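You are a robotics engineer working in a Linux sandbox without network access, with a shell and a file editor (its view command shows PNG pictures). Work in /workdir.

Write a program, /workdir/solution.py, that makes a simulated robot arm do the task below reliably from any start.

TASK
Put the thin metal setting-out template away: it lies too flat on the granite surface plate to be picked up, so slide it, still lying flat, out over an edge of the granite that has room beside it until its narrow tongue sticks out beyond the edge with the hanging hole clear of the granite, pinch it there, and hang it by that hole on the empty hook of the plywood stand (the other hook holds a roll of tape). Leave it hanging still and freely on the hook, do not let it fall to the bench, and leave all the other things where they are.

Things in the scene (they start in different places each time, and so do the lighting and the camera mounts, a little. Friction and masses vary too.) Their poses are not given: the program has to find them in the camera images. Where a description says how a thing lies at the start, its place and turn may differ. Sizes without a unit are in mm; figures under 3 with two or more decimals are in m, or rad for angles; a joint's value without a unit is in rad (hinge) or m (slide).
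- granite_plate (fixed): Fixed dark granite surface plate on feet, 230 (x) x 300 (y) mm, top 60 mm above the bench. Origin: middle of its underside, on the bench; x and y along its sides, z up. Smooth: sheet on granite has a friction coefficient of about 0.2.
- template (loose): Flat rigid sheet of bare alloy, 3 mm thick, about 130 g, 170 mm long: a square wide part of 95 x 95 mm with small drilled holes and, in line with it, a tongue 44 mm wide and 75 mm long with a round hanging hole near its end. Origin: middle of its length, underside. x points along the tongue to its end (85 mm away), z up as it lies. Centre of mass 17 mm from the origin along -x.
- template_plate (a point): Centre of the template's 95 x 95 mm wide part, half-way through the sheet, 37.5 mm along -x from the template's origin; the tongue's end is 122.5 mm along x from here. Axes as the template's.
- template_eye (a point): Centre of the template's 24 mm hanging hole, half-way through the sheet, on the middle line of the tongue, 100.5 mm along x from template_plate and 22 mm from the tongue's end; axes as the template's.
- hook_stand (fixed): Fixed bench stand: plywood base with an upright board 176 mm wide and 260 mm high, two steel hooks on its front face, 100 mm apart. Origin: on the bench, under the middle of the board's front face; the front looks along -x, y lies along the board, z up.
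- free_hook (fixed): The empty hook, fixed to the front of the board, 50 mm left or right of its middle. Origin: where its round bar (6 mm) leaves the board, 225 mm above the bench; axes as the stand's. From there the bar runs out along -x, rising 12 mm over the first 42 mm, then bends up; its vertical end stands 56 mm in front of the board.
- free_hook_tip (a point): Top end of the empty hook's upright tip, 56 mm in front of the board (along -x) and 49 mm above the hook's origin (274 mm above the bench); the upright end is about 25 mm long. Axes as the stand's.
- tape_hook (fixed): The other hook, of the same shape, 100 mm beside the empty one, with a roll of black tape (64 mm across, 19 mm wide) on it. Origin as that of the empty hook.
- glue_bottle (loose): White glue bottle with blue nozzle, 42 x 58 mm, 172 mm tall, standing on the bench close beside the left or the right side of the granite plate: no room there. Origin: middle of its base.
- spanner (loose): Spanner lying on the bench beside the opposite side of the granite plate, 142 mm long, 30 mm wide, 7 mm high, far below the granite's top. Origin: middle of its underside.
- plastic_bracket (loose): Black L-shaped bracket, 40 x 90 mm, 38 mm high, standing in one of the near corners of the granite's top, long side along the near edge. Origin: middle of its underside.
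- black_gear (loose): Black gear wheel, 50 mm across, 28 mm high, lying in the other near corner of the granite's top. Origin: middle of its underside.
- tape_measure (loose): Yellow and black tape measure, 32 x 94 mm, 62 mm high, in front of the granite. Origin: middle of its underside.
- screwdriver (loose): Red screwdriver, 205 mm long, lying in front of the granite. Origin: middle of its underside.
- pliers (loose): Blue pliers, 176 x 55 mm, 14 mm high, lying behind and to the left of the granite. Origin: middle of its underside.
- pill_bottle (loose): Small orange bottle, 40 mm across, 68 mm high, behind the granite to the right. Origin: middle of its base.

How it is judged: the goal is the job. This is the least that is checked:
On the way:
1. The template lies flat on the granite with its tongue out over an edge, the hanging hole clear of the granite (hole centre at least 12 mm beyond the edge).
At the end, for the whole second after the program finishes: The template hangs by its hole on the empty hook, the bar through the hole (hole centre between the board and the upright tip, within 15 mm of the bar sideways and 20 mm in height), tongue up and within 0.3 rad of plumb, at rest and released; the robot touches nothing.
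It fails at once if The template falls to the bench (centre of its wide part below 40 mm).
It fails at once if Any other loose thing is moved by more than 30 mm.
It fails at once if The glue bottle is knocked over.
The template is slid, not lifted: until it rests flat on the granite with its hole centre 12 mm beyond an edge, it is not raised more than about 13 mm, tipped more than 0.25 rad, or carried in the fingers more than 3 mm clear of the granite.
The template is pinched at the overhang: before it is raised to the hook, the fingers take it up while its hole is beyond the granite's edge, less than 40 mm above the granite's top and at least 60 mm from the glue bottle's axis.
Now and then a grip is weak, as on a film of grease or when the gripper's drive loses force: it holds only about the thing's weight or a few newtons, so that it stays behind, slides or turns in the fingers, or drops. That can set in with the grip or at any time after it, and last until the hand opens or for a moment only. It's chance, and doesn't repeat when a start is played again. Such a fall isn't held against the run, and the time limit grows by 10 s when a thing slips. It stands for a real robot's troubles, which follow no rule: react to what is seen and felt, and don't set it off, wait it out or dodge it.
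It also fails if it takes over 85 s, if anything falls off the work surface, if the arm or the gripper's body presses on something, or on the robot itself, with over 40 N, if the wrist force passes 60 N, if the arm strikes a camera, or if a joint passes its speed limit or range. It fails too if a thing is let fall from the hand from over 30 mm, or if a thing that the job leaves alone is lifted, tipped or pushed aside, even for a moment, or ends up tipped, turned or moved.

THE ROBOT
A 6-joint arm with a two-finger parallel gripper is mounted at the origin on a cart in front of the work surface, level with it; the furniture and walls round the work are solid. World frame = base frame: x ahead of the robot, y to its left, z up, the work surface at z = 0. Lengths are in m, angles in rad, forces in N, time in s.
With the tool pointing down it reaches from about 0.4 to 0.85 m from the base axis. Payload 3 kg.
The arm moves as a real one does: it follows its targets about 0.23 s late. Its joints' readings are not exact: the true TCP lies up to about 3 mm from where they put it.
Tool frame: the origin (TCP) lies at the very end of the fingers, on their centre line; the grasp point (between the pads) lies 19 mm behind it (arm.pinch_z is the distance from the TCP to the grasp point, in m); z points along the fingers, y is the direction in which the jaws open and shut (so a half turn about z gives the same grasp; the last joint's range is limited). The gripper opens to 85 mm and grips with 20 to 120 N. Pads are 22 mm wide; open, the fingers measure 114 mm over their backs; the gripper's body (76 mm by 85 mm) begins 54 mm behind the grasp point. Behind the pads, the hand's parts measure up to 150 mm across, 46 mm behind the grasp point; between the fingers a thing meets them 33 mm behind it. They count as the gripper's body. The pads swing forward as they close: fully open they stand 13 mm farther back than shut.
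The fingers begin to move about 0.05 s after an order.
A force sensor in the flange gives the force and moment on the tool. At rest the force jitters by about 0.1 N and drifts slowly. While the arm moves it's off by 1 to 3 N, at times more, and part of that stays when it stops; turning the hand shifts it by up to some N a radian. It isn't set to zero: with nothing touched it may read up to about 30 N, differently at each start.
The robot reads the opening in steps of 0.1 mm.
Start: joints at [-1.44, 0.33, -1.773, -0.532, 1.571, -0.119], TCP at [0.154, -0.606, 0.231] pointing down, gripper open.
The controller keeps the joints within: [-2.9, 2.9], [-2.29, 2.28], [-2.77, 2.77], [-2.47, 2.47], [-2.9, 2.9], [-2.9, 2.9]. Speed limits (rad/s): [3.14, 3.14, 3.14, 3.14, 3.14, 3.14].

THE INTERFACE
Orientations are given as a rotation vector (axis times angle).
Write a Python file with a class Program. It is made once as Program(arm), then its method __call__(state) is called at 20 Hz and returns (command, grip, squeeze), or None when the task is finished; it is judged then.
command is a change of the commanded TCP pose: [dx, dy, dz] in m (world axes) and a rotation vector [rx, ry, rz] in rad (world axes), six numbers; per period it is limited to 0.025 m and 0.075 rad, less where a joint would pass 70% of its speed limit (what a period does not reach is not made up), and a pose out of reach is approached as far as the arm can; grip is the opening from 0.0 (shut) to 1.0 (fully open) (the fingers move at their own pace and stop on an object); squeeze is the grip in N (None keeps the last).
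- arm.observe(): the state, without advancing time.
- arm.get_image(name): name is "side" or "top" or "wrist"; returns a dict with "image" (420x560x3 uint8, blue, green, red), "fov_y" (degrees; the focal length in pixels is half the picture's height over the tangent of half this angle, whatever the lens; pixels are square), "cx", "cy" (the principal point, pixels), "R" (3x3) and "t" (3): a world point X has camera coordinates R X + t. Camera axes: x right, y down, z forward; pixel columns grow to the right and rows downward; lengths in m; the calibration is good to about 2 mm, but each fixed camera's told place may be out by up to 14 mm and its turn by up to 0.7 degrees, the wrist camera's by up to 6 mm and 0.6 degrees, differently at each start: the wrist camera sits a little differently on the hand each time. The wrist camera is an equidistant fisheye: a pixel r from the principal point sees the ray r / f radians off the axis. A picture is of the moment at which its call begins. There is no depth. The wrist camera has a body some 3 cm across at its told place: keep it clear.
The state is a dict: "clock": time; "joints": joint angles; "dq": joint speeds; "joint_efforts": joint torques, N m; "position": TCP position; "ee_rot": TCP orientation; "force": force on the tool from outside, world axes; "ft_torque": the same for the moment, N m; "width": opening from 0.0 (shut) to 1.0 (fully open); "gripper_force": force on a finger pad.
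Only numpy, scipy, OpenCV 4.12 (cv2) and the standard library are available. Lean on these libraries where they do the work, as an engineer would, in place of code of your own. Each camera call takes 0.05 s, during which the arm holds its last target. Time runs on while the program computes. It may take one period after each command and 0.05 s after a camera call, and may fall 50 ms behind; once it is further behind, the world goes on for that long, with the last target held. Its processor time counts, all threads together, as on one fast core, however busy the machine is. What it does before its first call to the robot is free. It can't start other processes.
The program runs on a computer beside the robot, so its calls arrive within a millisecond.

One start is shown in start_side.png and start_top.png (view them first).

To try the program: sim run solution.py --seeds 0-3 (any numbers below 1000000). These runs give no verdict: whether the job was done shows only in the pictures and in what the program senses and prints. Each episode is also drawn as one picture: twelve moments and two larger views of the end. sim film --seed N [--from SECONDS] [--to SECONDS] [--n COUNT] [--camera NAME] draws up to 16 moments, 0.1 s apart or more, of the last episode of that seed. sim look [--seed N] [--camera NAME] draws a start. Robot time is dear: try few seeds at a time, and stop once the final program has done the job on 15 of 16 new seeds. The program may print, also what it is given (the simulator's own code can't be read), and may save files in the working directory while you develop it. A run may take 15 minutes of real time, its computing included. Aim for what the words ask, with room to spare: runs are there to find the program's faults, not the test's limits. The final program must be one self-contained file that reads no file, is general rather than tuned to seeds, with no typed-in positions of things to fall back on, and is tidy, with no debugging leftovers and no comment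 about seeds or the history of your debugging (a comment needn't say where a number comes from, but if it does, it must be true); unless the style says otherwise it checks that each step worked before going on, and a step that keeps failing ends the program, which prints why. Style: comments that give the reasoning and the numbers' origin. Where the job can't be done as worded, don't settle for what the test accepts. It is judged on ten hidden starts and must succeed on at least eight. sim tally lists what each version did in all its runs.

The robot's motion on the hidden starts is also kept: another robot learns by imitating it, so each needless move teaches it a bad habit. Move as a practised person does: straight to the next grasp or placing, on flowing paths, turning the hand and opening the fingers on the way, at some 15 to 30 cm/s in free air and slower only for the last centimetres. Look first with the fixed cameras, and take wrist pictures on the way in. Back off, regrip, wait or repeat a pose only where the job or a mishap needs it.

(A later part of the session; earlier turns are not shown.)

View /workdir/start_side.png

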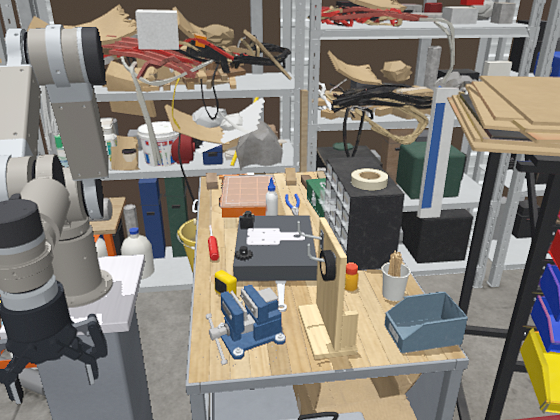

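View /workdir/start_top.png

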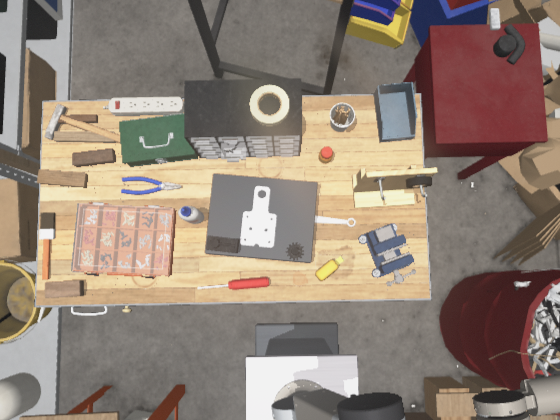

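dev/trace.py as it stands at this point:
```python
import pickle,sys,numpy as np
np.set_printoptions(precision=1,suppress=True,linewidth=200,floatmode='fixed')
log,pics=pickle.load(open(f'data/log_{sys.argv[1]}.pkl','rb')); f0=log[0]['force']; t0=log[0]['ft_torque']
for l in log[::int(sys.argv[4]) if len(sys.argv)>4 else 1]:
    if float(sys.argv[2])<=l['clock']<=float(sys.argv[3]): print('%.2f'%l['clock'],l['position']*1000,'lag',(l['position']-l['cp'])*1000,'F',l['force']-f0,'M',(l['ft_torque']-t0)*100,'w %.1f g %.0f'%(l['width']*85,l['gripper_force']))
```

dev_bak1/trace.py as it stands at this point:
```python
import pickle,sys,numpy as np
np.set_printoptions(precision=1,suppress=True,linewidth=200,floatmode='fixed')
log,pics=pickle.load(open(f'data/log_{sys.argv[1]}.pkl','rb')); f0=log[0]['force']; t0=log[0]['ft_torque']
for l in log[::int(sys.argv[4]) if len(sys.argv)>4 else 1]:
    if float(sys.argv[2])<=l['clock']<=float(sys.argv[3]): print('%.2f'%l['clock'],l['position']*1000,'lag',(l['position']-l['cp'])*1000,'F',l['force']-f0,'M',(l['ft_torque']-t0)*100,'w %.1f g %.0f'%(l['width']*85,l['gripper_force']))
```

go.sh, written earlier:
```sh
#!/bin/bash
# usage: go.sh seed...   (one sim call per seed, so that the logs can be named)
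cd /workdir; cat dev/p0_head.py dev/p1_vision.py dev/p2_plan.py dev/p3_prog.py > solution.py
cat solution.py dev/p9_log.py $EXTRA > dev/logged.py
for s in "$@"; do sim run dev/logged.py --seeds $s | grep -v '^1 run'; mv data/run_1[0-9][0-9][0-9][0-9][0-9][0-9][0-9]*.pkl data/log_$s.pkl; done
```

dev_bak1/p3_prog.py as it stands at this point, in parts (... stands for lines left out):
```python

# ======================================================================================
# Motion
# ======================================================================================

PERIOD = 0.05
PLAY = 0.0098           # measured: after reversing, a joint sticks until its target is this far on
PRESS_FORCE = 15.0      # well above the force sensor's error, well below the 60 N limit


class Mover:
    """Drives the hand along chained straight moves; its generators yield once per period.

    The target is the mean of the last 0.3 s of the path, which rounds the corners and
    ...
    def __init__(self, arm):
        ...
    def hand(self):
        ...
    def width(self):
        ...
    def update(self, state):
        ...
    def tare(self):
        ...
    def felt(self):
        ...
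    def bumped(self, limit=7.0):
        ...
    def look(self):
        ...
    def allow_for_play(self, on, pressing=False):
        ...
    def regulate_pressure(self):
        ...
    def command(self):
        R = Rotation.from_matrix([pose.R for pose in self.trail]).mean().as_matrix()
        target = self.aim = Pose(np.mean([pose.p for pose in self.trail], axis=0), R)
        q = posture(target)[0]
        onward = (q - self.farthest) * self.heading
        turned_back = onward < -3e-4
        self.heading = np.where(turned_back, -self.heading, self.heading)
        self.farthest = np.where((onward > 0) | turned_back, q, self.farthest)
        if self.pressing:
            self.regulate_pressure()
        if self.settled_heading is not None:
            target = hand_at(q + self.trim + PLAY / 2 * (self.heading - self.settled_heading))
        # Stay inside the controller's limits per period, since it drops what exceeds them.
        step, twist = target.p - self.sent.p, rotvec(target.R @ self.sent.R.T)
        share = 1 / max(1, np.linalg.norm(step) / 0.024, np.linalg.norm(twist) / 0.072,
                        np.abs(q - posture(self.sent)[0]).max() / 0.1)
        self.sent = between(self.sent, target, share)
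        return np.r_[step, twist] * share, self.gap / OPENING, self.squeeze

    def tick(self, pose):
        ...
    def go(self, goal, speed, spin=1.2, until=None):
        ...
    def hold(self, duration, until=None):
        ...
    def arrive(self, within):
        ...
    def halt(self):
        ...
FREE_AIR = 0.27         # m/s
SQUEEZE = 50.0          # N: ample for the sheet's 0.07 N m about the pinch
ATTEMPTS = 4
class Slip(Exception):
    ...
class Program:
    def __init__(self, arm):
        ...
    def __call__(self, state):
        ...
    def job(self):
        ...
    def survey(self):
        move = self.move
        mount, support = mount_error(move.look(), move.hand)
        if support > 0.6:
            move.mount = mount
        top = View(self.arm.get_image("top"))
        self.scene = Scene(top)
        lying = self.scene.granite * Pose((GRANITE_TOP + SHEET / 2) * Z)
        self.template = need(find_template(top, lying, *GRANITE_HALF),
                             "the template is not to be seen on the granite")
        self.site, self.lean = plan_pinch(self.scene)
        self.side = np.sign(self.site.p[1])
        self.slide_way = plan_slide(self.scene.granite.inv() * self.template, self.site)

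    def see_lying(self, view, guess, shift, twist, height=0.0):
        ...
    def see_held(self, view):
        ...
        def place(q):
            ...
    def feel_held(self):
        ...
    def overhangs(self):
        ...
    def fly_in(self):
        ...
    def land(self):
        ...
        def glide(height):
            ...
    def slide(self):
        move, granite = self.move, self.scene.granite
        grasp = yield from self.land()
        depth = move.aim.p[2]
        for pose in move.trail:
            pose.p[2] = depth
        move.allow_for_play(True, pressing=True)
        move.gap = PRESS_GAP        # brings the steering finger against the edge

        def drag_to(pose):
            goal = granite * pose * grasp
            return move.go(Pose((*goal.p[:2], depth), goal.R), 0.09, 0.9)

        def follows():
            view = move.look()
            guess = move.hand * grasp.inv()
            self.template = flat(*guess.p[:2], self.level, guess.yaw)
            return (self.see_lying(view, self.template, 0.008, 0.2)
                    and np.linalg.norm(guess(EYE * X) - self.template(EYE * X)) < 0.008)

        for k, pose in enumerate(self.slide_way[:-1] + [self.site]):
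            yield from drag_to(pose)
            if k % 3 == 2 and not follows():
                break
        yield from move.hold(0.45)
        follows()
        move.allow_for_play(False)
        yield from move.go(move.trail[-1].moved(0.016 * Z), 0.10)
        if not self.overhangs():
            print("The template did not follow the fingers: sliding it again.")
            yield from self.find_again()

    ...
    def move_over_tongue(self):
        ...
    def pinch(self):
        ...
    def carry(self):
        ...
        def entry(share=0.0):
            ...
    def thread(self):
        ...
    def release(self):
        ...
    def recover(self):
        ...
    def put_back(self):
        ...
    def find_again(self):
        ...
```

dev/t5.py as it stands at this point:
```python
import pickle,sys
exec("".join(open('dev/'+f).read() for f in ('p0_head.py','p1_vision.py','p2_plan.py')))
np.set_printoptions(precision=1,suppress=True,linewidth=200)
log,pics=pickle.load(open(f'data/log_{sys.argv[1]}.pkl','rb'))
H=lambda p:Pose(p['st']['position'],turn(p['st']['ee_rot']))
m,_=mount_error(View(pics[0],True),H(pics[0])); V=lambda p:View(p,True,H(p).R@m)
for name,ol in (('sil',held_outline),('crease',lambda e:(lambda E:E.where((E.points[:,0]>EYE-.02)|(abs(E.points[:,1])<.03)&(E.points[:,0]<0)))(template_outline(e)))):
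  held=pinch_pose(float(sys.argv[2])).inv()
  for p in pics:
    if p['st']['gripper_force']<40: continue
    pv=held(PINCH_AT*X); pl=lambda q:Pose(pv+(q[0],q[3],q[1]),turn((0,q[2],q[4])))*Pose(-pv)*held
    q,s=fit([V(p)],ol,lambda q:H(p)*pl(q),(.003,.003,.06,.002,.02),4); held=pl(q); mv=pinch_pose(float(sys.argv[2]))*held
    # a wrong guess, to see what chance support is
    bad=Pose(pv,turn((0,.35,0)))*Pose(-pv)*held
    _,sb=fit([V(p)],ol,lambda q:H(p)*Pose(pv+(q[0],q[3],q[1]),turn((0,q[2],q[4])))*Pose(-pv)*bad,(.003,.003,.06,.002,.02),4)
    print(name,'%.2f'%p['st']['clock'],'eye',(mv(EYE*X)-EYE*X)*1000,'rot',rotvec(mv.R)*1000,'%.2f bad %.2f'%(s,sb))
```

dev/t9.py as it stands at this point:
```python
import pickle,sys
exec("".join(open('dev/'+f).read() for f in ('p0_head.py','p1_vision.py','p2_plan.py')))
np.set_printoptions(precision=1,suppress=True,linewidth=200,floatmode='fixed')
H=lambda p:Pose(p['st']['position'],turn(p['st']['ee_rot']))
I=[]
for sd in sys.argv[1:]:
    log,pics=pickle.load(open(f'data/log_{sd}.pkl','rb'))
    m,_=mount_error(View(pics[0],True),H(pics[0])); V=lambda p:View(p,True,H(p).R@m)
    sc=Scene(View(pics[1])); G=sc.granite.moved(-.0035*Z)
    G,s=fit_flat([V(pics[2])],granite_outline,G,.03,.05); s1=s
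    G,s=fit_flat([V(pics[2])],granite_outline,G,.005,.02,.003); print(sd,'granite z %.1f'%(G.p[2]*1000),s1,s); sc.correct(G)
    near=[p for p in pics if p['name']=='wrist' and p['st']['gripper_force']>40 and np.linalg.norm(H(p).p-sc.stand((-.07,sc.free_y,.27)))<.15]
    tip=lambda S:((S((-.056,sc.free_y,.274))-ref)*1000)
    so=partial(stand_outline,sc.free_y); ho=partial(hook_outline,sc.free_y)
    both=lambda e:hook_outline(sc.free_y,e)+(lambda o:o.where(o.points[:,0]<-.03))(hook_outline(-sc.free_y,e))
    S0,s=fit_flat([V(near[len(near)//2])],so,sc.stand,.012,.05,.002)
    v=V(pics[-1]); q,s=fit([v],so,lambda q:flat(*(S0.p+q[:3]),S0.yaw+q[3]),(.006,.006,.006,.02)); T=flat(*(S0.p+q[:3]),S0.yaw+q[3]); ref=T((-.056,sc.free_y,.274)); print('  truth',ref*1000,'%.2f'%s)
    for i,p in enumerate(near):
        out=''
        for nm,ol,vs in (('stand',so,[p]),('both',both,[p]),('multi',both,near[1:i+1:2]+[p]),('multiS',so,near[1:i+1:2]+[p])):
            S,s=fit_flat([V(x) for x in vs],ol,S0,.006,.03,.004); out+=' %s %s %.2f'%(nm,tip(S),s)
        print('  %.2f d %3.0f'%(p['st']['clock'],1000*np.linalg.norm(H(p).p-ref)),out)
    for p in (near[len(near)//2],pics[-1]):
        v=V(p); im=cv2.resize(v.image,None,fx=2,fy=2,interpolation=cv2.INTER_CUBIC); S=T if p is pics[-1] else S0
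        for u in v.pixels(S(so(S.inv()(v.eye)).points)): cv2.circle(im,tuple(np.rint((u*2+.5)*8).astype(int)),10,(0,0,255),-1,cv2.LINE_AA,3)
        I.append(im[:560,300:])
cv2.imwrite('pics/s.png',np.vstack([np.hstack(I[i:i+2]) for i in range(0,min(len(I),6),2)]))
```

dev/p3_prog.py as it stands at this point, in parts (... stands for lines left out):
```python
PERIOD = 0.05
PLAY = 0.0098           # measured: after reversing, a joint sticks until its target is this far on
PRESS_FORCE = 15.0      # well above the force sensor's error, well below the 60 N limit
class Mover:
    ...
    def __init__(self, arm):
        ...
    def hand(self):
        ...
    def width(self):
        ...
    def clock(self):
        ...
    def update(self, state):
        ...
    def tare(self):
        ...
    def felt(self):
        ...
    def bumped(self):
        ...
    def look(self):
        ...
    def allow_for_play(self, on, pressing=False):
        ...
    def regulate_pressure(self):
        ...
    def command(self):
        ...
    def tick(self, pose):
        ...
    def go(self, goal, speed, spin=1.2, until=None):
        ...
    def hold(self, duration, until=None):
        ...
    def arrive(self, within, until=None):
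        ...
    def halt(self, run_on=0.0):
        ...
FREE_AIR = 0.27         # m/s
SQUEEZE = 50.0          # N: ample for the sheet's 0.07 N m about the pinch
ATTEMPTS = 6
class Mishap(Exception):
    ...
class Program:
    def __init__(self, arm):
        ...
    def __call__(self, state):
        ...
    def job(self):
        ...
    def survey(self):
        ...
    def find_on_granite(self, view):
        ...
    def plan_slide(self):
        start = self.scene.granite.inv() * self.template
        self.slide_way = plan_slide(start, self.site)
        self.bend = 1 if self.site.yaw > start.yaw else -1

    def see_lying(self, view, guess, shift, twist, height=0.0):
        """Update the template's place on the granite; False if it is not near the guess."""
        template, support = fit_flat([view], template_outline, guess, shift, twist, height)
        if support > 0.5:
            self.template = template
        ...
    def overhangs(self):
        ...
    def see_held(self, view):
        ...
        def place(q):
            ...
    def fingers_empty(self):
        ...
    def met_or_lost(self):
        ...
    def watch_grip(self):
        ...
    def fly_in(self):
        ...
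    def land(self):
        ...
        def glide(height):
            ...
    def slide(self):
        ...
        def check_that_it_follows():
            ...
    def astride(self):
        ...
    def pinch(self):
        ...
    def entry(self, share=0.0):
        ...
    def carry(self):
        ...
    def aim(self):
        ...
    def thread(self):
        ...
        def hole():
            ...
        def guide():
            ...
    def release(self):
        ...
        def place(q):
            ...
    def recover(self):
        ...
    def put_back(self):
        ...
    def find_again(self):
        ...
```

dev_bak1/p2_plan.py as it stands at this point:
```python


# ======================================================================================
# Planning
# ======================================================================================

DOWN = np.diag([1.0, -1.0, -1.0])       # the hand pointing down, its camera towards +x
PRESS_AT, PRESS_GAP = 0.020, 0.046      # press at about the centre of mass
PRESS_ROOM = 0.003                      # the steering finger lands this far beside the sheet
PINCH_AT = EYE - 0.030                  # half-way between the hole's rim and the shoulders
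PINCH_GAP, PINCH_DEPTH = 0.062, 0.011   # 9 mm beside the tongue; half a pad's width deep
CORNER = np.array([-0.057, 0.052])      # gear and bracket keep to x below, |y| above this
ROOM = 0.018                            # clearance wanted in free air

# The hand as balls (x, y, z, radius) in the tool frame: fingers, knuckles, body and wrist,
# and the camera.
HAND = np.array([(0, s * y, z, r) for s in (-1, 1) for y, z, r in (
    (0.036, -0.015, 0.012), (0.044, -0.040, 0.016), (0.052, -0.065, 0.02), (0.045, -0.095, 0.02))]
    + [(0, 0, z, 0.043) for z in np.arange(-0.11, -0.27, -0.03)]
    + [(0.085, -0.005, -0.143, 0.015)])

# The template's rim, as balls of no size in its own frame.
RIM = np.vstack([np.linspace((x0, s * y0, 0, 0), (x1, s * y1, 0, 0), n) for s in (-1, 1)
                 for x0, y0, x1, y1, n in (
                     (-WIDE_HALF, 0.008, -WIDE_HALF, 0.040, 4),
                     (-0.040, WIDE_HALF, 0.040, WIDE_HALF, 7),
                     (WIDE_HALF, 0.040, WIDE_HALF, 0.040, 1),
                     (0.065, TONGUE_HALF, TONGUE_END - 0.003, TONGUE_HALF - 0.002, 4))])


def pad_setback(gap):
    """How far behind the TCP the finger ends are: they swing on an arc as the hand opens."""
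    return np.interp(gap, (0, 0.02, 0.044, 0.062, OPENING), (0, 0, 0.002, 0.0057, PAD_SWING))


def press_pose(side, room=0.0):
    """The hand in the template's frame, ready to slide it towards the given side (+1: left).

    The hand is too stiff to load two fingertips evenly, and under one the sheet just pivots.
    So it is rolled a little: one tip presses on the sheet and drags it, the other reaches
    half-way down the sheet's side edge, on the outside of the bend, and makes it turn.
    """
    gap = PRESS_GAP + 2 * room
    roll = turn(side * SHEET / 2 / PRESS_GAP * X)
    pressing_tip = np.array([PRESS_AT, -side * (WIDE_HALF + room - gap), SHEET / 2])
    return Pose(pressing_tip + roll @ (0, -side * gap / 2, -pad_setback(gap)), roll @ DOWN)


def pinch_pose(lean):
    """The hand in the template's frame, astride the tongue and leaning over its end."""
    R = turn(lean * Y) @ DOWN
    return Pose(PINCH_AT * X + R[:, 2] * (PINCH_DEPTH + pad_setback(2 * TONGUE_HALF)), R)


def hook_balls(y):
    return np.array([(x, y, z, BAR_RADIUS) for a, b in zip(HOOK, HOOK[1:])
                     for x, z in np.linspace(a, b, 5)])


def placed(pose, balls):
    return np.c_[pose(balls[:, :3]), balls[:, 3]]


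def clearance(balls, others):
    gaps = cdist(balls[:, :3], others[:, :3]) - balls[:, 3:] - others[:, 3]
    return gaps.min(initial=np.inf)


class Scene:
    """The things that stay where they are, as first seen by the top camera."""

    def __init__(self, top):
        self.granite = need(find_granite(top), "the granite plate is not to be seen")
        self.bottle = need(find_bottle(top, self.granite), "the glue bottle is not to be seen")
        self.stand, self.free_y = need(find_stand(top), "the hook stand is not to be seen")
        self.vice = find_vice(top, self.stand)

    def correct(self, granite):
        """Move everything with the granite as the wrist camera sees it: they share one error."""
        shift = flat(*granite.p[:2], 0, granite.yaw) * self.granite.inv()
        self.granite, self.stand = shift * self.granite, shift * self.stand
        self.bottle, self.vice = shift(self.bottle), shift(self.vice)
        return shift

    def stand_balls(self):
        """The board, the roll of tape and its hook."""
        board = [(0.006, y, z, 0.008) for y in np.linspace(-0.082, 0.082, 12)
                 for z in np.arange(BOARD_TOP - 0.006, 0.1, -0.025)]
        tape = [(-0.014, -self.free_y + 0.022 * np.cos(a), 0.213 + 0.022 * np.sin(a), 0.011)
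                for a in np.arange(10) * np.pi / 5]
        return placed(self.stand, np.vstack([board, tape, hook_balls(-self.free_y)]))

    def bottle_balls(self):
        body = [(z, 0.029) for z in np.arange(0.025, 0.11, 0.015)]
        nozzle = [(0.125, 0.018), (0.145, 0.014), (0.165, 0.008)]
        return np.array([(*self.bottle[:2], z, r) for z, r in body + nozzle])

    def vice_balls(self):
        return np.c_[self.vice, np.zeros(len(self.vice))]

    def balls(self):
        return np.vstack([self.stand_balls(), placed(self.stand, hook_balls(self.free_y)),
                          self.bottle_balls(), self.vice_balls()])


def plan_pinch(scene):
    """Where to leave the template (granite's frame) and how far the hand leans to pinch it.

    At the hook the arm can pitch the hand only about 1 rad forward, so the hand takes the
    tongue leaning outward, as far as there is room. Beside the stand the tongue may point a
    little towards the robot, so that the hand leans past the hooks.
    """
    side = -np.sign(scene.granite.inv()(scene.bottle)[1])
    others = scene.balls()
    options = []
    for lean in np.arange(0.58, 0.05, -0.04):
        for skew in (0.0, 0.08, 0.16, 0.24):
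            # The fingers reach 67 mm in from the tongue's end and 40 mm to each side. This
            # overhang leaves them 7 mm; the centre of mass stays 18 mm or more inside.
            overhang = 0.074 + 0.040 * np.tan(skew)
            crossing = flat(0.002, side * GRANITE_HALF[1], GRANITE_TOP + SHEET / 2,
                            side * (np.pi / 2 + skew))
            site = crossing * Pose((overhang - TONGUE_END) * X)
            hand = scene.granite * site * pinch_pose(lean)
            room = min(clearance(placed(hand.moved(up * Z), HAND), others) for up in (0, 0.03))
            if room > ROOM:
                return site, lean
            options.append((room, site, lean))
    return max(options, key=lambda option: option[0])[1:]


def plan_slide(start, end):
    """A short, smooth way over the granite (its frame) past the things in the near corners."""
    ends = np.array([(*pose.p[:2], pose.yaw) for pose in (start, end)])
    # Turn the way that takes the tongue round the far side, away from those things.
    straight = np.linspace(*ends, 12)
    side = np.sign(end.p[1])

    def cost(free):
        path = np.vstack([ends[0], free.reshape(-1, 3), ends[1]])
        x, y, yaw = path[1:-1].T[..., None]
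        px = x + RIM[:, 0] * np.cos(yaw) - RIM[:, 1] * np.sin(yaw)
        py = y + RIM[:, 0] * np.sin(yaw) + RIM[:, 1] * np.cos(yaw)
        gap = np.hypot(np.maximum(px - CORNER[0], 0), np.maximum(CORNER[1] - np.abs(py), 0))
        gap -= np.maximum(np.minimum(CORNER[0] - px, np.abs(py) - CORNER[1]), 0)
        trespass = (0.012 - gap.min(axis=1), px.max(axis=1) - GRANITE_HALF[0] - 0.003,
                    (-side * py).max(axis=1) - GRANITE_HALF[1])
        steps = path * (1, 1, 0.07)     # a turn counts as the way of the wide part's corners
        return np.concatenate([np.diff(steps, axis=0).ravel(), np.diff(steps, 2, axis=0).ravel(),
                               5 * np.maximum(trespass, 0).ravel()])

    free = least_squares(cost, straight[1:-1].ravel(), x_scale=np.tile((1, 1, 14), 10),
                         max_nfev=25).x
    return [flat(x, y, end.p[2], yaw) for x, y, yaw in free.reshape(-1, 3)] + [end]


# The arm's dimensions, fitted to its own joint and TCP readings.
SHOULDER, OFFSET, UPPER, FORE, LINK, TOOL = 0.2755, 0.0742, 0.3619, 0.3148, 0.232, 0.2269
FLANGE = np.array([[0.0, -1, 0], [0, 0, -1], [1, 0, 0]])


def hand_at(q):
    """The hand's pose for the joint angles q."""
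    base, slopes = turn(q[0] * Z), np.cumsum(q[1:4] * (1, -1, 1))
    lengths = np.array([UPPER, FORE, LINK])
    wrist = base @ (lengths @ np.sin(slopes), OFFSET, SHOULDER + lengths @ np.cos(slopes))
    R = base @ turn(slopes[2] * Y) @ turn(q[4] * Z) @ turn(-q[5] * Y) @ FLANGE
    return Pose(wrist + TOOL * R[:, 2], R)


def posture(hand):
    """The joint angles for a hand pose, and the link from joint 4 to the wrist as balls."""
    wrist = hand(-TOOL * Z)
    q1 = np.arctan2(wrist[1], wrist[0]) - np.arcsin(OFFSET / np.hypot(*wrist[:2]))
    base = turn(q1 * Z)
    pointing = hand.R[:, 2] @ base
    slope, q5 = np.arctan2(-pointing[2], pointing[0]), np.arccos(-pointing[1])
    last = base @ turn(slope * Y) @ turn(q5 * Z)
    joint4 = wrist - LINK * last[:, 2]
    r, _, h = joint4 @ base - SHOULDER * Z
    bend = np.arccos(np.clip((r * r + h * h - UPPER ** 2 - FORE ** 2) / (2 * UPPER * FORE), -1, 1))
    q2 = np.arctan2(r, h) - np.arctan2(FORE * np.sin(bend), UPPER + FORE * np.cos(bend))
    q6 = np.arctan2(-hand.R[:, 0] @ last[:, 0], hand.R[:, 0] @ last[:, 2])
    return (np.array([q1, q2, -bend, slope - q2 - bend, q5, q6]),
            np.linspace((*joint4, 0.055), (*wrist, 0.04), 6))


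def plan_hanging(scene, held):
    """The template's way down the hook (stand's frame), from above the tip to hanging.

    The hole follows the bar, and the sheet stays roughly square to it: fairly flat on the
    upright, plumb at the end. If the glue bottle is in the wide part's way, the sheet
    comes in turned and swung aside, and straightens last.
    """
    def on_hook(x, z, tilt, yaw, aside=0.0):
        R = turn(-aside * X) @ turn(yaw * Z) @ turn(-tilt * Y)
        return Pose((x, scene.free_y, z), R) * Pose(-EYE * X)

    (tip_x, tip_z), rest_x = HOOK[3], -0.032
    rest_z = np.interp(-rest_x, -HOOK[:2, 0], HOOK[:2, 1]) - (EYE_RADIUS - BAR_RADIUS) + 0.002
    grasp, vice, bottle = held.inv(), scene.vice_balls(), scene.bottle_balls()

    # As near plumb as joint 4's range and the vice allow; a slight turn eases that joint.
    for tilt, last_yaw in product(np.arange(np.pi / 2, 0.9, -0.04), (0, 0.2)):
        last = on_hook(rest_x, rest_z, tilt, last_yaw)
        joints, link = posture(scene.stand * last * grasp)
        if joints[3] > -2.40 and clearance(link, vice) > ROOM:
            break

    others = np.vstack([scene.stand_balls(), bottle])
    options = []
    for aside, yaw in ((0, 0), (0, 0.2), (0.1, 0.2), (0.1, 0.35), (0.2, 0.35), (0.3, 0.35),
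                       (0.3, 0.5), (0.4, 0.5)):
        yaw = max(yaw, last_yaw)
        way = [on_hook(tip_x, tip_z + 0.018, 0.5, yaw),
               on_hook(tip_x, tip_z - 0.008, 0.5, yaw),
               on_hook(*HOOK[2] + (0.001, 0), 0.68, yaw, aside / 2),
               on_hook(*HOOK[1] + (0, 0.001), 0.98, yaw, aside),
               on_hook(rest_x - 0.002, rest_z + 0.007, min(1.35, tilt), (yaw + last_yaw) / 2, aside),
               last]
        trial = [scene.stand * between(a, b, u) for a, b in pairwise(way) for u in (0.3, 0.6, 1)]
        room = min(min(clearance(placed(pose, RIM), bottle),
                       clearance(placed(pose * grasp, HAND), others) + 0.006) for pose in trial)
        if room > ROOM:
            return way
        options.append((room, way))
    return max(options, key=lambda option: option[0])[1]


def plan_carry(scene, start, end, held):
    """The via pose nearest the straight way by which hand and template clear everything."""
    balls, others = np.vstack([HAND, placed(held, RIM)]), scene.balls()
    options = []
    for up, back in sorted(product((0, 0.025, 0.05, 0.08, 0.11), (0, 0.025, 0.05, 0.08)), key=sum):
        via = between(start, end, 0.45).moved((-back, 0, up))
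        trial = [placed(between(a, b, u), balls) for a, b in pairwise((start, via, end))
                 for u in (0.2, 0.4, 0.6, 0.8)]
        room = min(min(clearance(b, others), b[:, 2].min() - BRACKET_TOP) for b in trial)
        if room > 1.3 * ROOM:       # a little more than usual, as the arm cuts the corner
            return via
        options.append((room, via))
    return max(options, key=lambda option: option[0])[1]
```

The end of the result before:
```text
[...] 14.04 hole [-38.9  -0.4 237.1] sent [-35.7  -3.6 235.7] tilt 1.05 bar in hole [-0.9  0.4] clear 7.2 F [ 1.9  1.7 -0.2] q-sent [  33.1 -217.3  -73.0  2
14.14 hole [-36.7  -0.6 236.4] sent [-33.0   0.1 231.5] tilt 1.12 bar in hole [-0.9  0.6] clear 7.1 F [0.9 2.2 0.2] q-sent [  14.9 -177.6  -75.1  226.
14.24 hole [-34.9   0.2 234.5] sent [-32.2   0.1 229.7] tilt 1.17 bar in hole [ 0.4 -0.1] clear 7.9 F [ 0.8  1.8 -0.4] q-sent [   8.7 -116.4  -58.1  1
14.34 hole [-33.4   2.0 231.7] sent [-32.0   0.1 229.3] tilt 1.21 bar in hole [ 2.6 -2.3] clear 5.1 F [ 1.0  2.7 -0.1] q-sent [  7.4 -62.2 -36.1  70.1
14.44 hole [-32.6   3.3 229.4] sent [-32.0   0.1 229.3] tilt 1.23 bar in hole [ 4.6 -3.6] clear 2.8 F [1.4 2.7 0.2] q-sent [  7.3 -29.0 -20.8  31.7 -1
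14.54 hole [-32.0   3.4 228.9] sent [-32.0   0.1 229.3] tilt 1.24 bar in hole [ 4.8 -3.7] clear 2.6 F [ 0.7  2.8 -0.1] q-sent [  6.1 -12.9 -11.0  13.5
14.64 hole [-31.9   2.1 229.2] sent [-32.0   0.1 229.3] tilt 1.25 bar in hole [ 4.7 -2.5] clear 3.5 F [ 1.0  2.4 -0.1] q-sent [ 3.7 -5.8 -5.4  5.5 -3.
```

```bash
cd /workdir && python3 - <<'EOF'
p=open('dev/p3_prog.py').read()
p=p.replace("turned_back = onward < -3e-4","turned_back = onward < -REVERSAL")
p=p.replace('''PRESS_FORCE = 15.0''','''REVERSAL = np.array([2, 0.3, 0.3, 0.3, 2, 2]) / 1000    # joints 2 to 4 set the pressing force
PRESS_FORCE = 15.0''')
open('dev/p3_prog.py','w').write(p)
EOF
export OMP_NUM_THREADS=1; bash dev/go.sh 3 131 | grep -v held; python3 dev/t10.py 3 .18 3 | cut -c1-130; python3 dev/t10.py 131 .58 3 | cut -c1-130
```

```text
seed 3: ran (17.76 s, 0.11 s of it while the program computed)
  peaks (forces smoothed over 0.04 s; joint_speed as a share of its limit): {'wrist_N': 33.01, 'joint_speed': 0.46}
  printed:
    0.00 pad [ 1.7  1.3 -4.2] 0.98
    3.36 granite [-1.4 10.3 -2.4 -0.6] 1.00
    3.36 granite [-0.  0.  0. -0.] 1.00
    3.36 template [-0.7 -0.6 -1.9 -0.7] 1.00
    3.76 template [ 0.9 -0.   2.3  0.2] 0.95
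    6.01 template [1.2 0.3 8.2 0. ] 0.70
    6.61 template [ 0.9 -0.5 16.1  0. ] 0.69
    7.21 template [ 0.4 -0.9 17.3  0. ] 0.68
    8.06 template [-0.3 -1.  18.3  0. ] 0.69
    8.46 template [  0.   -1.7 -21.8   0. ] 0.77
    12.21 stand [-1.8  0.2  0.3 -2.2] 0.88
    12.61 hooks [-0.2 -0.2 -1.1 -0.1] 0.83
    16.11 template [15.4 -0.4 -8.7  0.6  0.6 22.8] 0.70
    16.26 template [15.3 -0.4 -8.1  0.6  1.8 22.7] 0.71
    16.41 template [ 15.5  -0.2 -10.8   0.7   2.3  22.9] 0.71
    The template hangs still on the hook.
    lean 0.18 side -1
seed 3 drawn, picture: /workdir/pics/film_28_3.png
seed 131: ran (21.57 s, 0.12 s of it while the program computed)
  peaks (forces smoothed over 0.04 s; joint_speed as a share of its limit): {'wrist_N': 34.51, 'joint_speed': 0.38}
  printed:
    0.00 pad [ 3.4 -1.   0.4] 0.96
    3.42 granite [ 6.7  3.   5.8 -3.1] 0.87
    3.42 granite [-0. -0.  0. -0.] 0.91
    3.42 template [-0.7  0.3  6.1 -0.4] 0.65
    3.83 template [ 0.2 -2.  -6.9 -1.1] 0.99
    5.92 template [-0.3  0.4  5.4  0. ] 0.79
    6.53 template [-0.3  0.1 21.9  0. ] 0.76
    7.12 template [-0.4  0.2 23.2  0. ] 0.81
    8.07 template [-0.2  0.4 22.7  0. ] 0.80
    At 8.1 s the tongue has ended up without room for the fingers.
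    8.07 template [-0.   0.   0.2  0. ] 0.78
    8.47 template [ -0.7  -1.  -13.7   0.1] 0.80
    10.32 template [ 0.6 -0.6  6.2  0. ] 0.79
    10.47 template [ 0.7 -0.6  4.7  0. ] 0.76
    10.62 template [ 0.8 -0.7  3.   0. ] 0.78
    11.18 template [ 0.5 -0.6  7.2  0. ] 0.78
    11.88 template [-1.  -1.1 -4.5  0. ] 0.78
    15.43 stand [-4.8 -1.9  1.7  0.8] 0.71
    15.82 hooks [-0.2 -1.6 -3.6 -2.7] 0.79
    19.77 template [14.5  0.1 -1.7  0.5 -5.6 21.2] 0.73
    19.93 template [14.9 -0.   1.7  0.6 -6.1 20.8] 0.73
    20.07 template [15.1 -0.1  2.3  0.6 -6.5 20.8] 0.73
    20.23 template [15.2 -0.1  2.1  0.6 -5.7 21.1] 0.73
    The template hangs still on the hook.
    lean 0.58 side -1
seed 131 drawn, picture: /workdir/pics/film_29_131.png
0.8461538461538461 held [-1.0  0.1 -2.8]
13.01 hole [-59.7   1.7 290.3] sent [-57.7   1.1 285.1] tilt 0.45 bar in hole [-5.4 -2.4] clear 15.4 F [-1.8 -0.2 -2.2] q-sent [ -
13.21 hole [-57.6   0.7 287.4] sent [-59.6  -2.7 279.2] tilt 0.44 bar in hole [-5.7 -1.0] clear 12.2 F [-1.9  0.1 -1.9] q-sent [ 1
13.36 hole [-56.5  -0.2 285.7] sent [-59.6  -2.3 268.1] tilt 0.44 bar in hole [-5.8  0.2] clear 10.5 F [-1.3 -0.9 -1.4] q-sent [ 1
13.56 hole [-57.4  -0.5 276.2] sent [-59.3  -2.2 260.1] tilt 0.46 bar in hole [-1.0  0.2] clear 8.5 F [-1.8 -0.3 -2.6] q-sent [ 17
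13.71 hole [-57.9  -1.3 267.7] sent [-58.6  -1.8 252.8] tilt 0.48 bar in hole [2.4 0.9] clear 5.4 F [-1.9 -0.7 -2.5] q-sent [ 24.5
13.86 hole [-57.4  -1.4 259.6] sent [-56.6  -1.3 247.1] tilt 0.52 bar in hole [1.9 1.1] clear 4.9 F [-1.8 -0.9 -2.5] q-sent [  31.
14.01 hole [-56.0  -1.3 252.5] sent [-52.6  -1.0 243.4] tilt 0.59 bar in hole [0.3 1.2] clear 5.8 F [-1.8 -0.5 -1.6] q-sent [  35.
14.16 hole [-53.1  -1.0 247.0] sent [-48.5  -0.6 239.9] tilt 0.67 bar in hole [-0.3  1.1] clear 7.3 F [-2.3  0.4 -1.6] q-sent [  3
14.31 hole [-49.1  -0.9 243.0] sent [-43.0  -2.7 241.3] tilt 0.76 bar in hole [0.2 0.9] clear 7.7 F [-1.6 -0.2 -2.5] q-sent [  35.
14.46 hole [-44.6  -1.4 240.7] sent [-40.8  -2.1 240.0] tilt 0.86 bar in hole [-0.9  1.6] clear 6.9 F [-1.9  0.5 -2.1] q-sent [  3
14.61 hole [-41.2  -1.4 239.2] sent [-39.3  -1.3 238.4] tilt 0.96 bar in hole [-2.0  1.7] clear 6.3 F [-1.7 -0.8 -2.3] q-sent [  3
14.76 hole [-39.4  -0.4 236.9] sent [-37.5  -0.9 236.5] tilt 1.05 bar in hole [-0.6  0.5] clear 7.6 F [-2.0 -0.2 -2.4] q-sent [  2
14.91 hole [-37.2  -0.4 236.1] sent [-32.6   0.0 230.5] tilt 1.15 bar in hole [-0.5  0.5] clear 7.7 F [-2.3 -0.8 -2.3] q-sent [   
15.06 hole [-34.6   0.4 232.4] sent [-31.7   0.0 228.3] tilt 1.21 bar in hole [ 2.4 -0.6] clear 6.2 F [-1.9 -1.1 -2.1] q-sent [  3
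15.21 hole [-32.6   1.5 228.6] sent [-31.7   0.0 228.3] tilt 1.25 bar in hole [ 5.4 -1.8] clear 3.1 F [-2.3 -0.4 -2.0] q-sent [  2
0.7788461538461539 held [-2.3  0.2 -2.1]
16.23 hole [-58.2   5.3 291.4] sent [-56.1  -0.2 288.9] tilt 0.50 bar in hole [-8.9 -5.6] clear 14.0 F [ 1.0  3.0 -1.3] q-sent [  
16.43 hole [-56.6   1.2 289.3] sent [-59.0   1.0 279.4] tilt 0.50 bar in hole [-8.5 -1.3] clear 12.1 F [ 0.8  2.7 -0.7] q-sent [ 1
16.57 hole [-55.9  -0.4 288.2] sent [-59.1   1.0 268.3] tilt 0.50 bar in hole [-8.3  0.4] clear 11.1 F [ 1.7  3.0 -0.4] q-sent [  
16.77 hole [-57.9   0.2 277.5] sent [-58.1   2.8 259.9] tilt 0.50 bar in hole [-1.5 -0.6] clear 8.5 F [ 1.6  3.0 -0.7] q-sent [  2
16.93 hole [-58.7   0.1 267.9] sent [-57.1   2.7 252.5] tilt 0.50 bar in hole [ 3.0 -0.6] clear 5.2 F [ 0.4  3.0 -0.5] q-sent [ 12
17.07 hole [-57.7   0.8 259.5] sent [-55.4   2.5 246.2] tilt 0.53 bar in hole [ 1.8 -1.1] clear 4.9 F [ 0.1  2.9 -1.1] q-sent [ 25
17.23 hole [-56.1   0.8 251.9] sent [-52.0   2.3 241.7] tilt 0.60 bar in hole [ 0.0 -0.8] clear 6.0 F [ 0.6  2.6 -1.3] q-sent [  3
17.38 hole [-53.5   0.5 245.7] sent [-47.5   2.1 238.4] tilt 0.68 bar in hole [ 0.9 -0.6] clear 7.3 F [ 1.3  3.2 -1.0] q-sent [  3
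17.52 hole [-49.7   0.1 241.1] sent [-43.2   2.0 235.8] tilt 0.78 bar in hole [ 1.9 -0.4] clear 6.9 F [ 1.1  3.0 -0.7] q-sent [  3
17.68 hole [-45.4  -0.1 237.7] sent [-39.8   1.8 234.8] tilt 0.88 bar in hole [ 1.7 -0.1] clear 6.9 F [ 0.2  2.9 -0.5] q-sent [  3
17.82 hole [-41.4  -0.3 235.6] sent [-37.3   1.8 234.7] tilt 0.98 bar in hole [1.4 0.1] clear 6.6 F [ 0.6  2.2 -0.6] q-sent [  32.
17.98 hole [-38.1  -0.4 234.7] sent [-34.9   1.8 234.1] tilt 1.08 bar in hole [1.1 0.3] clear 7.3 F [ 0.3  2.1 -0.8] q-sent [  31.
18.12 hole [-35.2  -0.7 234.6] sent [-30.7   0.2 236.5] tilt 1.18 bar in hole [0.5 0.6] clear 7.8 F [-0.1  2.1 -0.7] q-sent [  30.
18.27 hole [-32.3  -1.1 234.8] sent [-30.2   0.5 234.2] tilt 1.28 bar in hole [-0.5  1.1] clear 7.3 F [ 0.4  1.6 -0.1] q-sent [  2
18.43 hole [-31.3  -0.7 232.6] sent [-32.6  -0.1 229.7] tilt 1.38 bar in hole [1.4 0.7] clear 7.1 F [-0.5  2.6  0.8] q-sent [  25.
18.57 hole [-31.6  -1.0 230.2] sent [-32.3  -0.1 228.8] tilt 1.47 bar in hole [3.8 0.9] clear 4.5 F [-0.5  1.6 -0.5] q-sent [  14.
18.73 hole [-32.9  -0.8 227.7] sent [-32.3  -0.1 228.8] tilt 1.53 bar in hole [6.7 0.8] clear 1.7 F [-0.3  2.1  0.1] q-sent [  4.9
18.88 hole [-33.3  -0.4 227.3] sent [-32.3  -0.1 228.8] tilt 1.55 bar in hole [7.3 0.4] clear 1.2 F [-0.5  2.3 -0.3] q-sent [  1.0
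```

```bash
cd /workdir && cat > dev/t11.py <<'EOF'
import pickle,sys
exec("".join(open('dev/'+f).read() for f in ('p0_head.py','p1_vision.py','p2_plan.py')))
np.set_printoptions(precision=1,suppress=True,linewidth=220,floatmode='fixed')
H=lambda st:Pose(st['position'],turn(st['ee_rot']))
for sd in sys.argv[1:]:
    log,pics=pickle.load(open(f'data/log_{sd}.pkl','rb'))
    m,_=mount_error(View(pics[0],True),H(pics[0]['st'])); V=lambda p:View(p,True,H(p['st']).R@m)
    sc=Scene(View(pics[1])); G=sc.granite
    for sh in (.03,.005): G,s=fit_flat([V(pics[2])],granite_outline,G,sh,.04,.002)
    sc.correct(G); site,lean=plan_pinch(sc); S=sc.granite*site
    for p in pics[7:9]:
        T,s=fit_flat([V(p)],template_outline,S,.012,.1,.002); e=S.inv()*T
        G2,s2=fit_flat([V(p)],granite_outline,sc.granite,.005,.02)
        print(sd,'%.2f'%p['st']['clock'],'%.2f'%s,'pinch err',(e(PINCH_AT*X)-PINCH_AT*X)*1000,'yaw %.3f'%e.yaw,'gap',(abs((sc.granite.inv()*T)(FINGERS)[:,1])-.15)*1000,'room %.0f of %.0f'%(1000*pinch_room(sc,T,lean),1000*pinch_room(sc,S,lean)),'granite now',(G2.p-sc.granite.p)*1000,'%.2f'%s2)
EOF
OMP_NUM_THREADS=1 python3 dev/t11.py 0 2 3 121 131 134 138; python3 dev/trace.py 131 4.9 8.3 2 | cut -c1-100
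```

```text
0 7.39 0.81 pinch err [-1.6 -5.2 -1.1] yaw -0.019 gap [6.2 4.6] room 329 of 330 granite now [ 3.7 -0.2  0.0] 0.27
0 8.09 0.82 pinch err [-0.2 -1.1 -0.4] yaw 0.002 gap [6.8 6.9] room 330 of 330 granite now [ 5.4 -0.1  0.0] 0.30
2 8.30 0.75 pinch err [ 0.0  6.3 -1.4] yaw 0.035 gap [25.9  9.6] room 16 of 19 granite now [-1.5 -0.1  0.0] 0.60
2 8.75 0.74 pinch err [ 1.1  4.2 -1.1] yaw 0.013 gap [27.3  9.3] room 16 of 19 granite now [-1.6 -0.1  0.0] 0.35
3 8.06 0.78 pinch err [-3.6  4.1 -1.3] yaw 0.037 gap [21.8  5.7] room 17 of 20 granite now [ 1.4 -0.1  0.0] 0.53
3 8.46 0.81 pinch err [-2.0  3.1 -1.4] yaw 0.016 gap [23.9  6.1] room 17 of 20 granite now [ 1.7 -0.1  0.0] 0.41
121 7.70 0.67 pinch err [-8.0  7.7 -1.2] yaw 0.030 gap [11.8  1.4] room 9 of 19 granite now [-0.5 -0.0  0.0] 0.38
121 8.20 0.74 pinch err [-6.5  4.4 -1.0] yaw 0.006 gap [13.7  1.5] room 14 of 19 granite now [-0.7 -0.0  0.0] 0.40
131 8.07 0.82 pinch err [-4.7  5.4 -0.9] yaw 0.032 gap [1.0 3.6] room 23 of 26 granite now [ 0.2 -0.0  0.0] 0.40
131 8.47 0.82 pinch err [-3.6  3.9 -0.3] yaw 0.020 gap [2.6 4.2] room 26 of 26 granite now [-0.9  0.1  0.0] 0.35
134 7.74 0.79 pinch err [-1.5  5.5 -1.1] yaw 0.019 gap [4.7 6.2] room 17 of 18 granite now [0.1 0.0 0.0] 0.40
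134 8.14 0.74 pinch err [ 0.1  3.6 -0.9] yaw 0.004 gap [7.0 7.3] room 16 of 18 granite now [-0.2 -0.0  0.0] 0.41
138 7.79 0.79 pinch err [-2.9 -6.5 -1.0] yaw -0.042 gap [5.7 2.4] room 327 of 328 granite now [-0.9  0.0  0.0] 0.38
138 8.49 0.72 pinch err [-1.8 -3.9 -0.7] yaw -0.019 gap [6.0 4.5] room 327 of 328 granite now [-2.4  0.0  0.0] 0.33
4.92 [538.9 151.8  59.9] lag [-4.8  0.2  2.8] F [0.3 1.8 0.3] M [  5.2  15.4 -43.6] w 52.0 g 0
5.03 [541.3 152.1  59.8] lag [-4.3  0.5  3.3] F [0.3 2.1 0.1] M [  5.2  14.7 -45.9] w 52.0 g 0
5.12 [543.0 152.4  59.1] lag [-4.4  0.7  3.1] F [0.1 2.1 0.2] M [  5.1  14.9 -44.0] w 52.0 g 0
5.22 [544.6 152.6  58.2] lag [-5.0  2.9  2.5] F [-0.7  1.9  6.1] M [-13.8  42.6 -48.4] w 52.0 g 3
5.33 [547.7 152.3  58.9] lag [-3.4  6.3  3.3] F [-2.4  0.7 21.2] M [-85.0  77.0 -51.8] w 46.9 g 12
5.42 [549.6 152.6  59.1] lag [-2.0 13.5 -1.0] F [-4.5  4.1 21.6] M [-37.0  97.4 -57.9] w 46.3 g 15
5.53 [550.9 150.3  59.0] lag [-3.7 19.4  3.2] F [-1.0  8.3 24.0] M [ 27.1  33.5 -50.7] w 46.3 g 17
5.62 [552.2 145.4  59.0] lag [-6.7 21.7  3.0] F [-0.8  8.1 24.1] M [ 29.8  34.5 -50.6] w 46.3 g 17
5.72 [554.3 138.8  59.2] lag [-10.4  20.6   3.2] F [0.7 4.2 8.9] M [  0.0  22.0 -45.1] w 46.2 g 8
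5.83 [557.9 131.9  59.1] lag [-12.7  18.1   3.1] F [-0.5  5.4 16.7] M [  8.5  46.9 -44.0] w 46.2 g 1
5.92 [562.9 125.8  59.1] lag [-14.3  14.8   3.2] F [-0.8  5.2 17.8] M [ -1.8  58.8 -36.5] w 46.2 g 1
6.08 [570.6 118.5  59.2] lag [-11.8  13.2   3.1] F [-1.8  3.5 19.1] M [-27.1  71.4 -30.3] w 46.2 g 1
6.17 [575.7 114.9  59.3] lag [-9.7 15.7  3.2] F [-0.4  3.5 20.0] M [-26.5  71.2 -26.1] w 46.2 g 14
6.28 [580.5 110.3  59.3] lag [-7.4 18.4  3.2] F [ 0.4  3.7 19.9] M [-16.8  66.2 -21.4] w 46.2 g 14
6.38 [584.4 104.9  59.4] lag [-5.8 21.2  3.2] F [-1.4  4.4 19.5] M [ -0.9  66.7 -16.4] w 46.2 g 14
6.47 [587.6  98.5  59.4] lag [-4.6 23.6  3.2] F [-0.4  4.3 18.8] M [  2.9  60.2 -16.7] w 46.2 g 14
6.62 [591.4  87.2  59.5] lag [-3.0 26.3  3.2] F [ 0.5  3.6 19.1] M [ 14.4  58.7 -15.0] w 46.2 g 13
6.72 [593.3  79.8  59.5] lag [-4.2 28.3 -2.7] F [ 0.2  5.4 19.3] M [ 25.6  59.4 -12.2] w 46.2 g 13
6.83 [595.1  70.5  59.5] lag [ 2.3 28.2  1.1] F [-0.1  3.8 17.0] M [22.3 59.4 -9.1] w 46.2 g 13
6.92 [596.2  61.1  59.4] lag [ 1.4 28.4 -1.5] F [ 0.2  6.6 31.8] M [55.2 90.2 -3.4] w 46.2 g 20
7.03 [596.9  51.6  59.5] lag [ 3.3 28.6 -1.7] F [ 0.8  5.6 27.2] M [58.3 80.4 -7.7] w 46.2 g 18
7.12 [597.6  41.5  59.7] lag [ 7.0 32.4 -1.4] F [0.9 1.6 7.4] M [18.5 15.0 -4.8] w 46.1 g 5
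7.28 [596.2  27.8  59.7] lag [ 8.1 27.3 -1.4] F [-0.2  2.7 13.2] M [41.9 21.8  1.6] w 46.1 g 8
7.38 [594.3  18.6  59.6] lag [ 8.9 26.1 -1.5] F [ 1.4  3.6 16.8] M [59.7 26.7 -3.7] w 46.1 g 9
7.47 [592.1   9.3  59.6] lag [ 9.7 24.4 -1.5] F [ 0.9  2.5 13.4] M [47.8 22.0 -0.5] w 46.1 g 8
7.58 [589.6   0.6  59.6] lag [10.5 23.3 -1.5] F [ 1.2  2.9 13.8] M [50.5 16.3 -0.7] w 46.1 g 8
7.67 [586.8  -7.5  59.6] lag [10.3 20.9 -1.5] F [ 0.7  2.6 13.3] M [52.7 12.9 -0.3] w 46.1 g 8
7.78 [583.9 -15.2  59.6] lag [ 8.8 16.4 -1.5] F [ 0.3  3.0 13.9] M [53.1 10.4  0.5] w 46.1 g 8
7.88 [581.2 -21.7  59.6] lag [ 6.4 10.5 -1.5] F [ 0.5  2.7 13.1] M [50.2  9.0  2.0] w 46.1 g 8
7.97 [579.2 -26.2  59.6] lag [ 4.4  6.0 -1.5] F [ 1.2  2.8 13.9] M [51.1  6.6 -0.1] w 46.1 g 8
8.07 [578.1 -28.7  59.6] lag [ 0.0 -0.0 -3.2] F [ 0.8  2.7 13.1] M [51.2  6.9  0.7] w 46.1 g 8
8.22 [577.6 -29.9  59.6] lag [ -0.6  -1.3 -10.6] F [ 0.0  1.7 11.5] M [34.8  7.9  2.6] w 46.1 g 7
```

```bash
cd /workdir && python3 - <<'EOF'
p=open('dev/p3_prog.py').read()
p=p.replace('''        self.site, self.lean = plan_pinch(self.scene)
        self.plan_slide()
''','''        self.site, self.lean = plan_pinch(self.scene)
        self.plan_slide()
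''')
p=p.replace('''        self.slide_way = plan_slide(start, self.site)
        self.bend = 1 if self.site.yaw > start.yaw else -1
''','''        self.bend = 1 if self.site.yaw > start.yaw else -1
        self.slide_way = plan_slide(start, self.slide_end())

    def slide_end(self):
        """Aim past the site by what the joints' play was measured to leave the sheet behind."""
        return self.site * flat(0.003, self.bend * 0.003, 0, self.bend * 0.012)
''')
p=p.replace("enumerate(self.slide_way[:-1] + [self.site])","enumerate(self.slide_way + [self.slide_end()])")
open('dev/p3_prog.py','w').write(p)
p=open('dev/p2_plan.py').read()
p=p.replace("for x, y, yaw in free.reshape(-1, 3)] + [end]","for x, y, yaw in free.reshape(-1, 3)]")
p=p.replace('''"""A short, smooth way over the granite (its frame) past the things in the near corners."""''','''"""Ten via poses (granite's frame) of a short, smooth way past the near corners."""''')
open('dev/p2_plan.py','w').write(p)
EOF
cat > dev/inj.tmpl <<'EOF'

_Logged = Program
class Program(_Logged):
    """Development only: opens the fingers a little for a moment, some time after the first grip."""
    t0 = None
    def __call__(s, st):
        r = _Logged.__call__(s, st)
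        if s.t0 is None and st['gripper_force'] > 40: s.t0 = st['clock']
        if r and s.t0 is not None and st['clock'] - s.t0 >= DELAY and TICKS[0] > 0:
            TICKS[0] -= 1; print('inject', st['clock']); return r[0], max(r[1], GAP / 85), r[2]
        return r
EOF
mk(){ (echo "DELAY,TICKS,GAP=$1,[$2],$3"; cat dev/inj.tmpl) > dev/inj.py; }
mk 0.2 8 45; EXTRA=dev/inj.py bash dev/go.sh 1 | grep -v "held.* 0\.[6-9]"
mk 0.9 1 44; EXTRA=dev/inj.py bash dev/go.sh 7 | grep -v "held.* 0\.[6-9]"
```

```text
seed 1: ran (19.28 s, 0.08 s of it while the program computed)
  peaks (forces smoothed over 0.04 s; joint_speed as a share of its limit): {'wrist_N': 38.01, 'joint_speed': 0.41}
  printed:
    0.00 pad [-1.2 -2.8 -2.7] 0.98
    3.28 granite [  9.2 -20.1   2.6  -0.6] 0.92
    3.28 granite [-0. -0. -0. -0.] 0.98
    3.28 template [-0.5  0.5  0.  -1.1] 1.00
    3.73 template [ 0.9 -0.1  2.   0.3] 0.99
    5.78 template [ 1.3  0.5 -0.1  0. ] 0.82
    6.23 template [ 1.3 -0.2  9.3  0. ] 0.87
    6.78 template [ 0.9 -0.8 10.8  0. ] 0.76
    7.63 template [ 0.3 -1.  10.   0. ] 0.73
    8.33 template [ -0.5  -1.6 -12.7   0. ] 0.74
    inject 9.6333
    inject 9.6833
    At 9.8 s the grip is weak.
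    inject 9.7833
    inject 9.8333
    inject 9.8833
    inject 9.9333
    inject 9.9833
    inject 10.0333
    10.08 template [-1.7  1.5 -1.6  0. ] 0.66
    13.33 stand [-0.6  0.6 11.2 -1.9] 0.91
    13.73 hooks [-0.4 -0.4 -4.   0.3] 0.96
    17.63 template [ 16.3  -1.1 -10.7  -0.   -6.3  15.8] 0.72
    17.78 template [16.3 -1.1 -7.4  0.  -6.1 16. ] 0.72
    17.93 template [16.2 -1.  -6.6 -0.  -6.5 15.9] 0.71
    The template hangs still on the hook.
    lean 0.58 side -1
seed 1 drawn, picture: /workdir/pics/film_30_1.png
seed 7: ran (25.28 s, 0.08 s of it while the program computed)
  peaks (forces smoothed over 0.04 s; joint_speed as a share of its limit): {'wrist_N': 23.05, 'joint_speed': 0.42}
  printed:
    0.00 pad [ 1.2 -0.4 -3.2] 0.95
    3.13 granite [-6.5 -3.1  1.5 -1.2] 0.95
    3.13 granite [-0.  -0.  -0.3 -0. ] 0.96
    3.13 template [-0.5  0.1 -2.7 -1.5] 1.00
    3.58 template [1.3 0.2 1.  0.3] 0.96
    5.53 template [1.5 0.3 0.9 0. ] 0.72
    5.98 template [ 1.2  0.9 -6.   0. ] 0.73
    6.43 template [ 0.8  1.3 -7.2  0. ] 0.74
    7.18 template [ 0.4  1.4 -6.   0. ] 0.74
    7.88 template [-0.8  1.9 14.5  0. ] 0.74
    inject 9.8333
    At 9.9 s the grip is weak.
    12.18 template [ 1.7  0.7 14.3  0. ] 0.64
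    13.33 held [ -3.8  -0.6 -37.7  -0.3  -1.3] 0.48
    13.83 held [ -1.2   1.5 -13.2   0.  -20.2] 0.55
    At 13.8 s the template has moved in the fingers.
    16.18 template [1.  0.8 7.  0. ] 0.65
    19.33 stand [ 0.2  2.2 -5.2 -1.6] 0.77
    19.78 hooks [-0.1 -0.3 -4.1  0.1] 0.83
    23.63 template [ 15.8  -1.8 -10.5  -0.2  -7.   25.1] 0.84
    23.78 template [ 15.9  -1.9 -12.5  -0.3  -8.4  28.4] 0.75
    23.93 template [ 15.9  -1.9 -12.9  -0.3  -8.5  28.3] 0.71
    The template hangs still on the hook.
    lean 0.58 side 1
seed 7 drawn, picture: /workdir/pics/film_31_7.png
```

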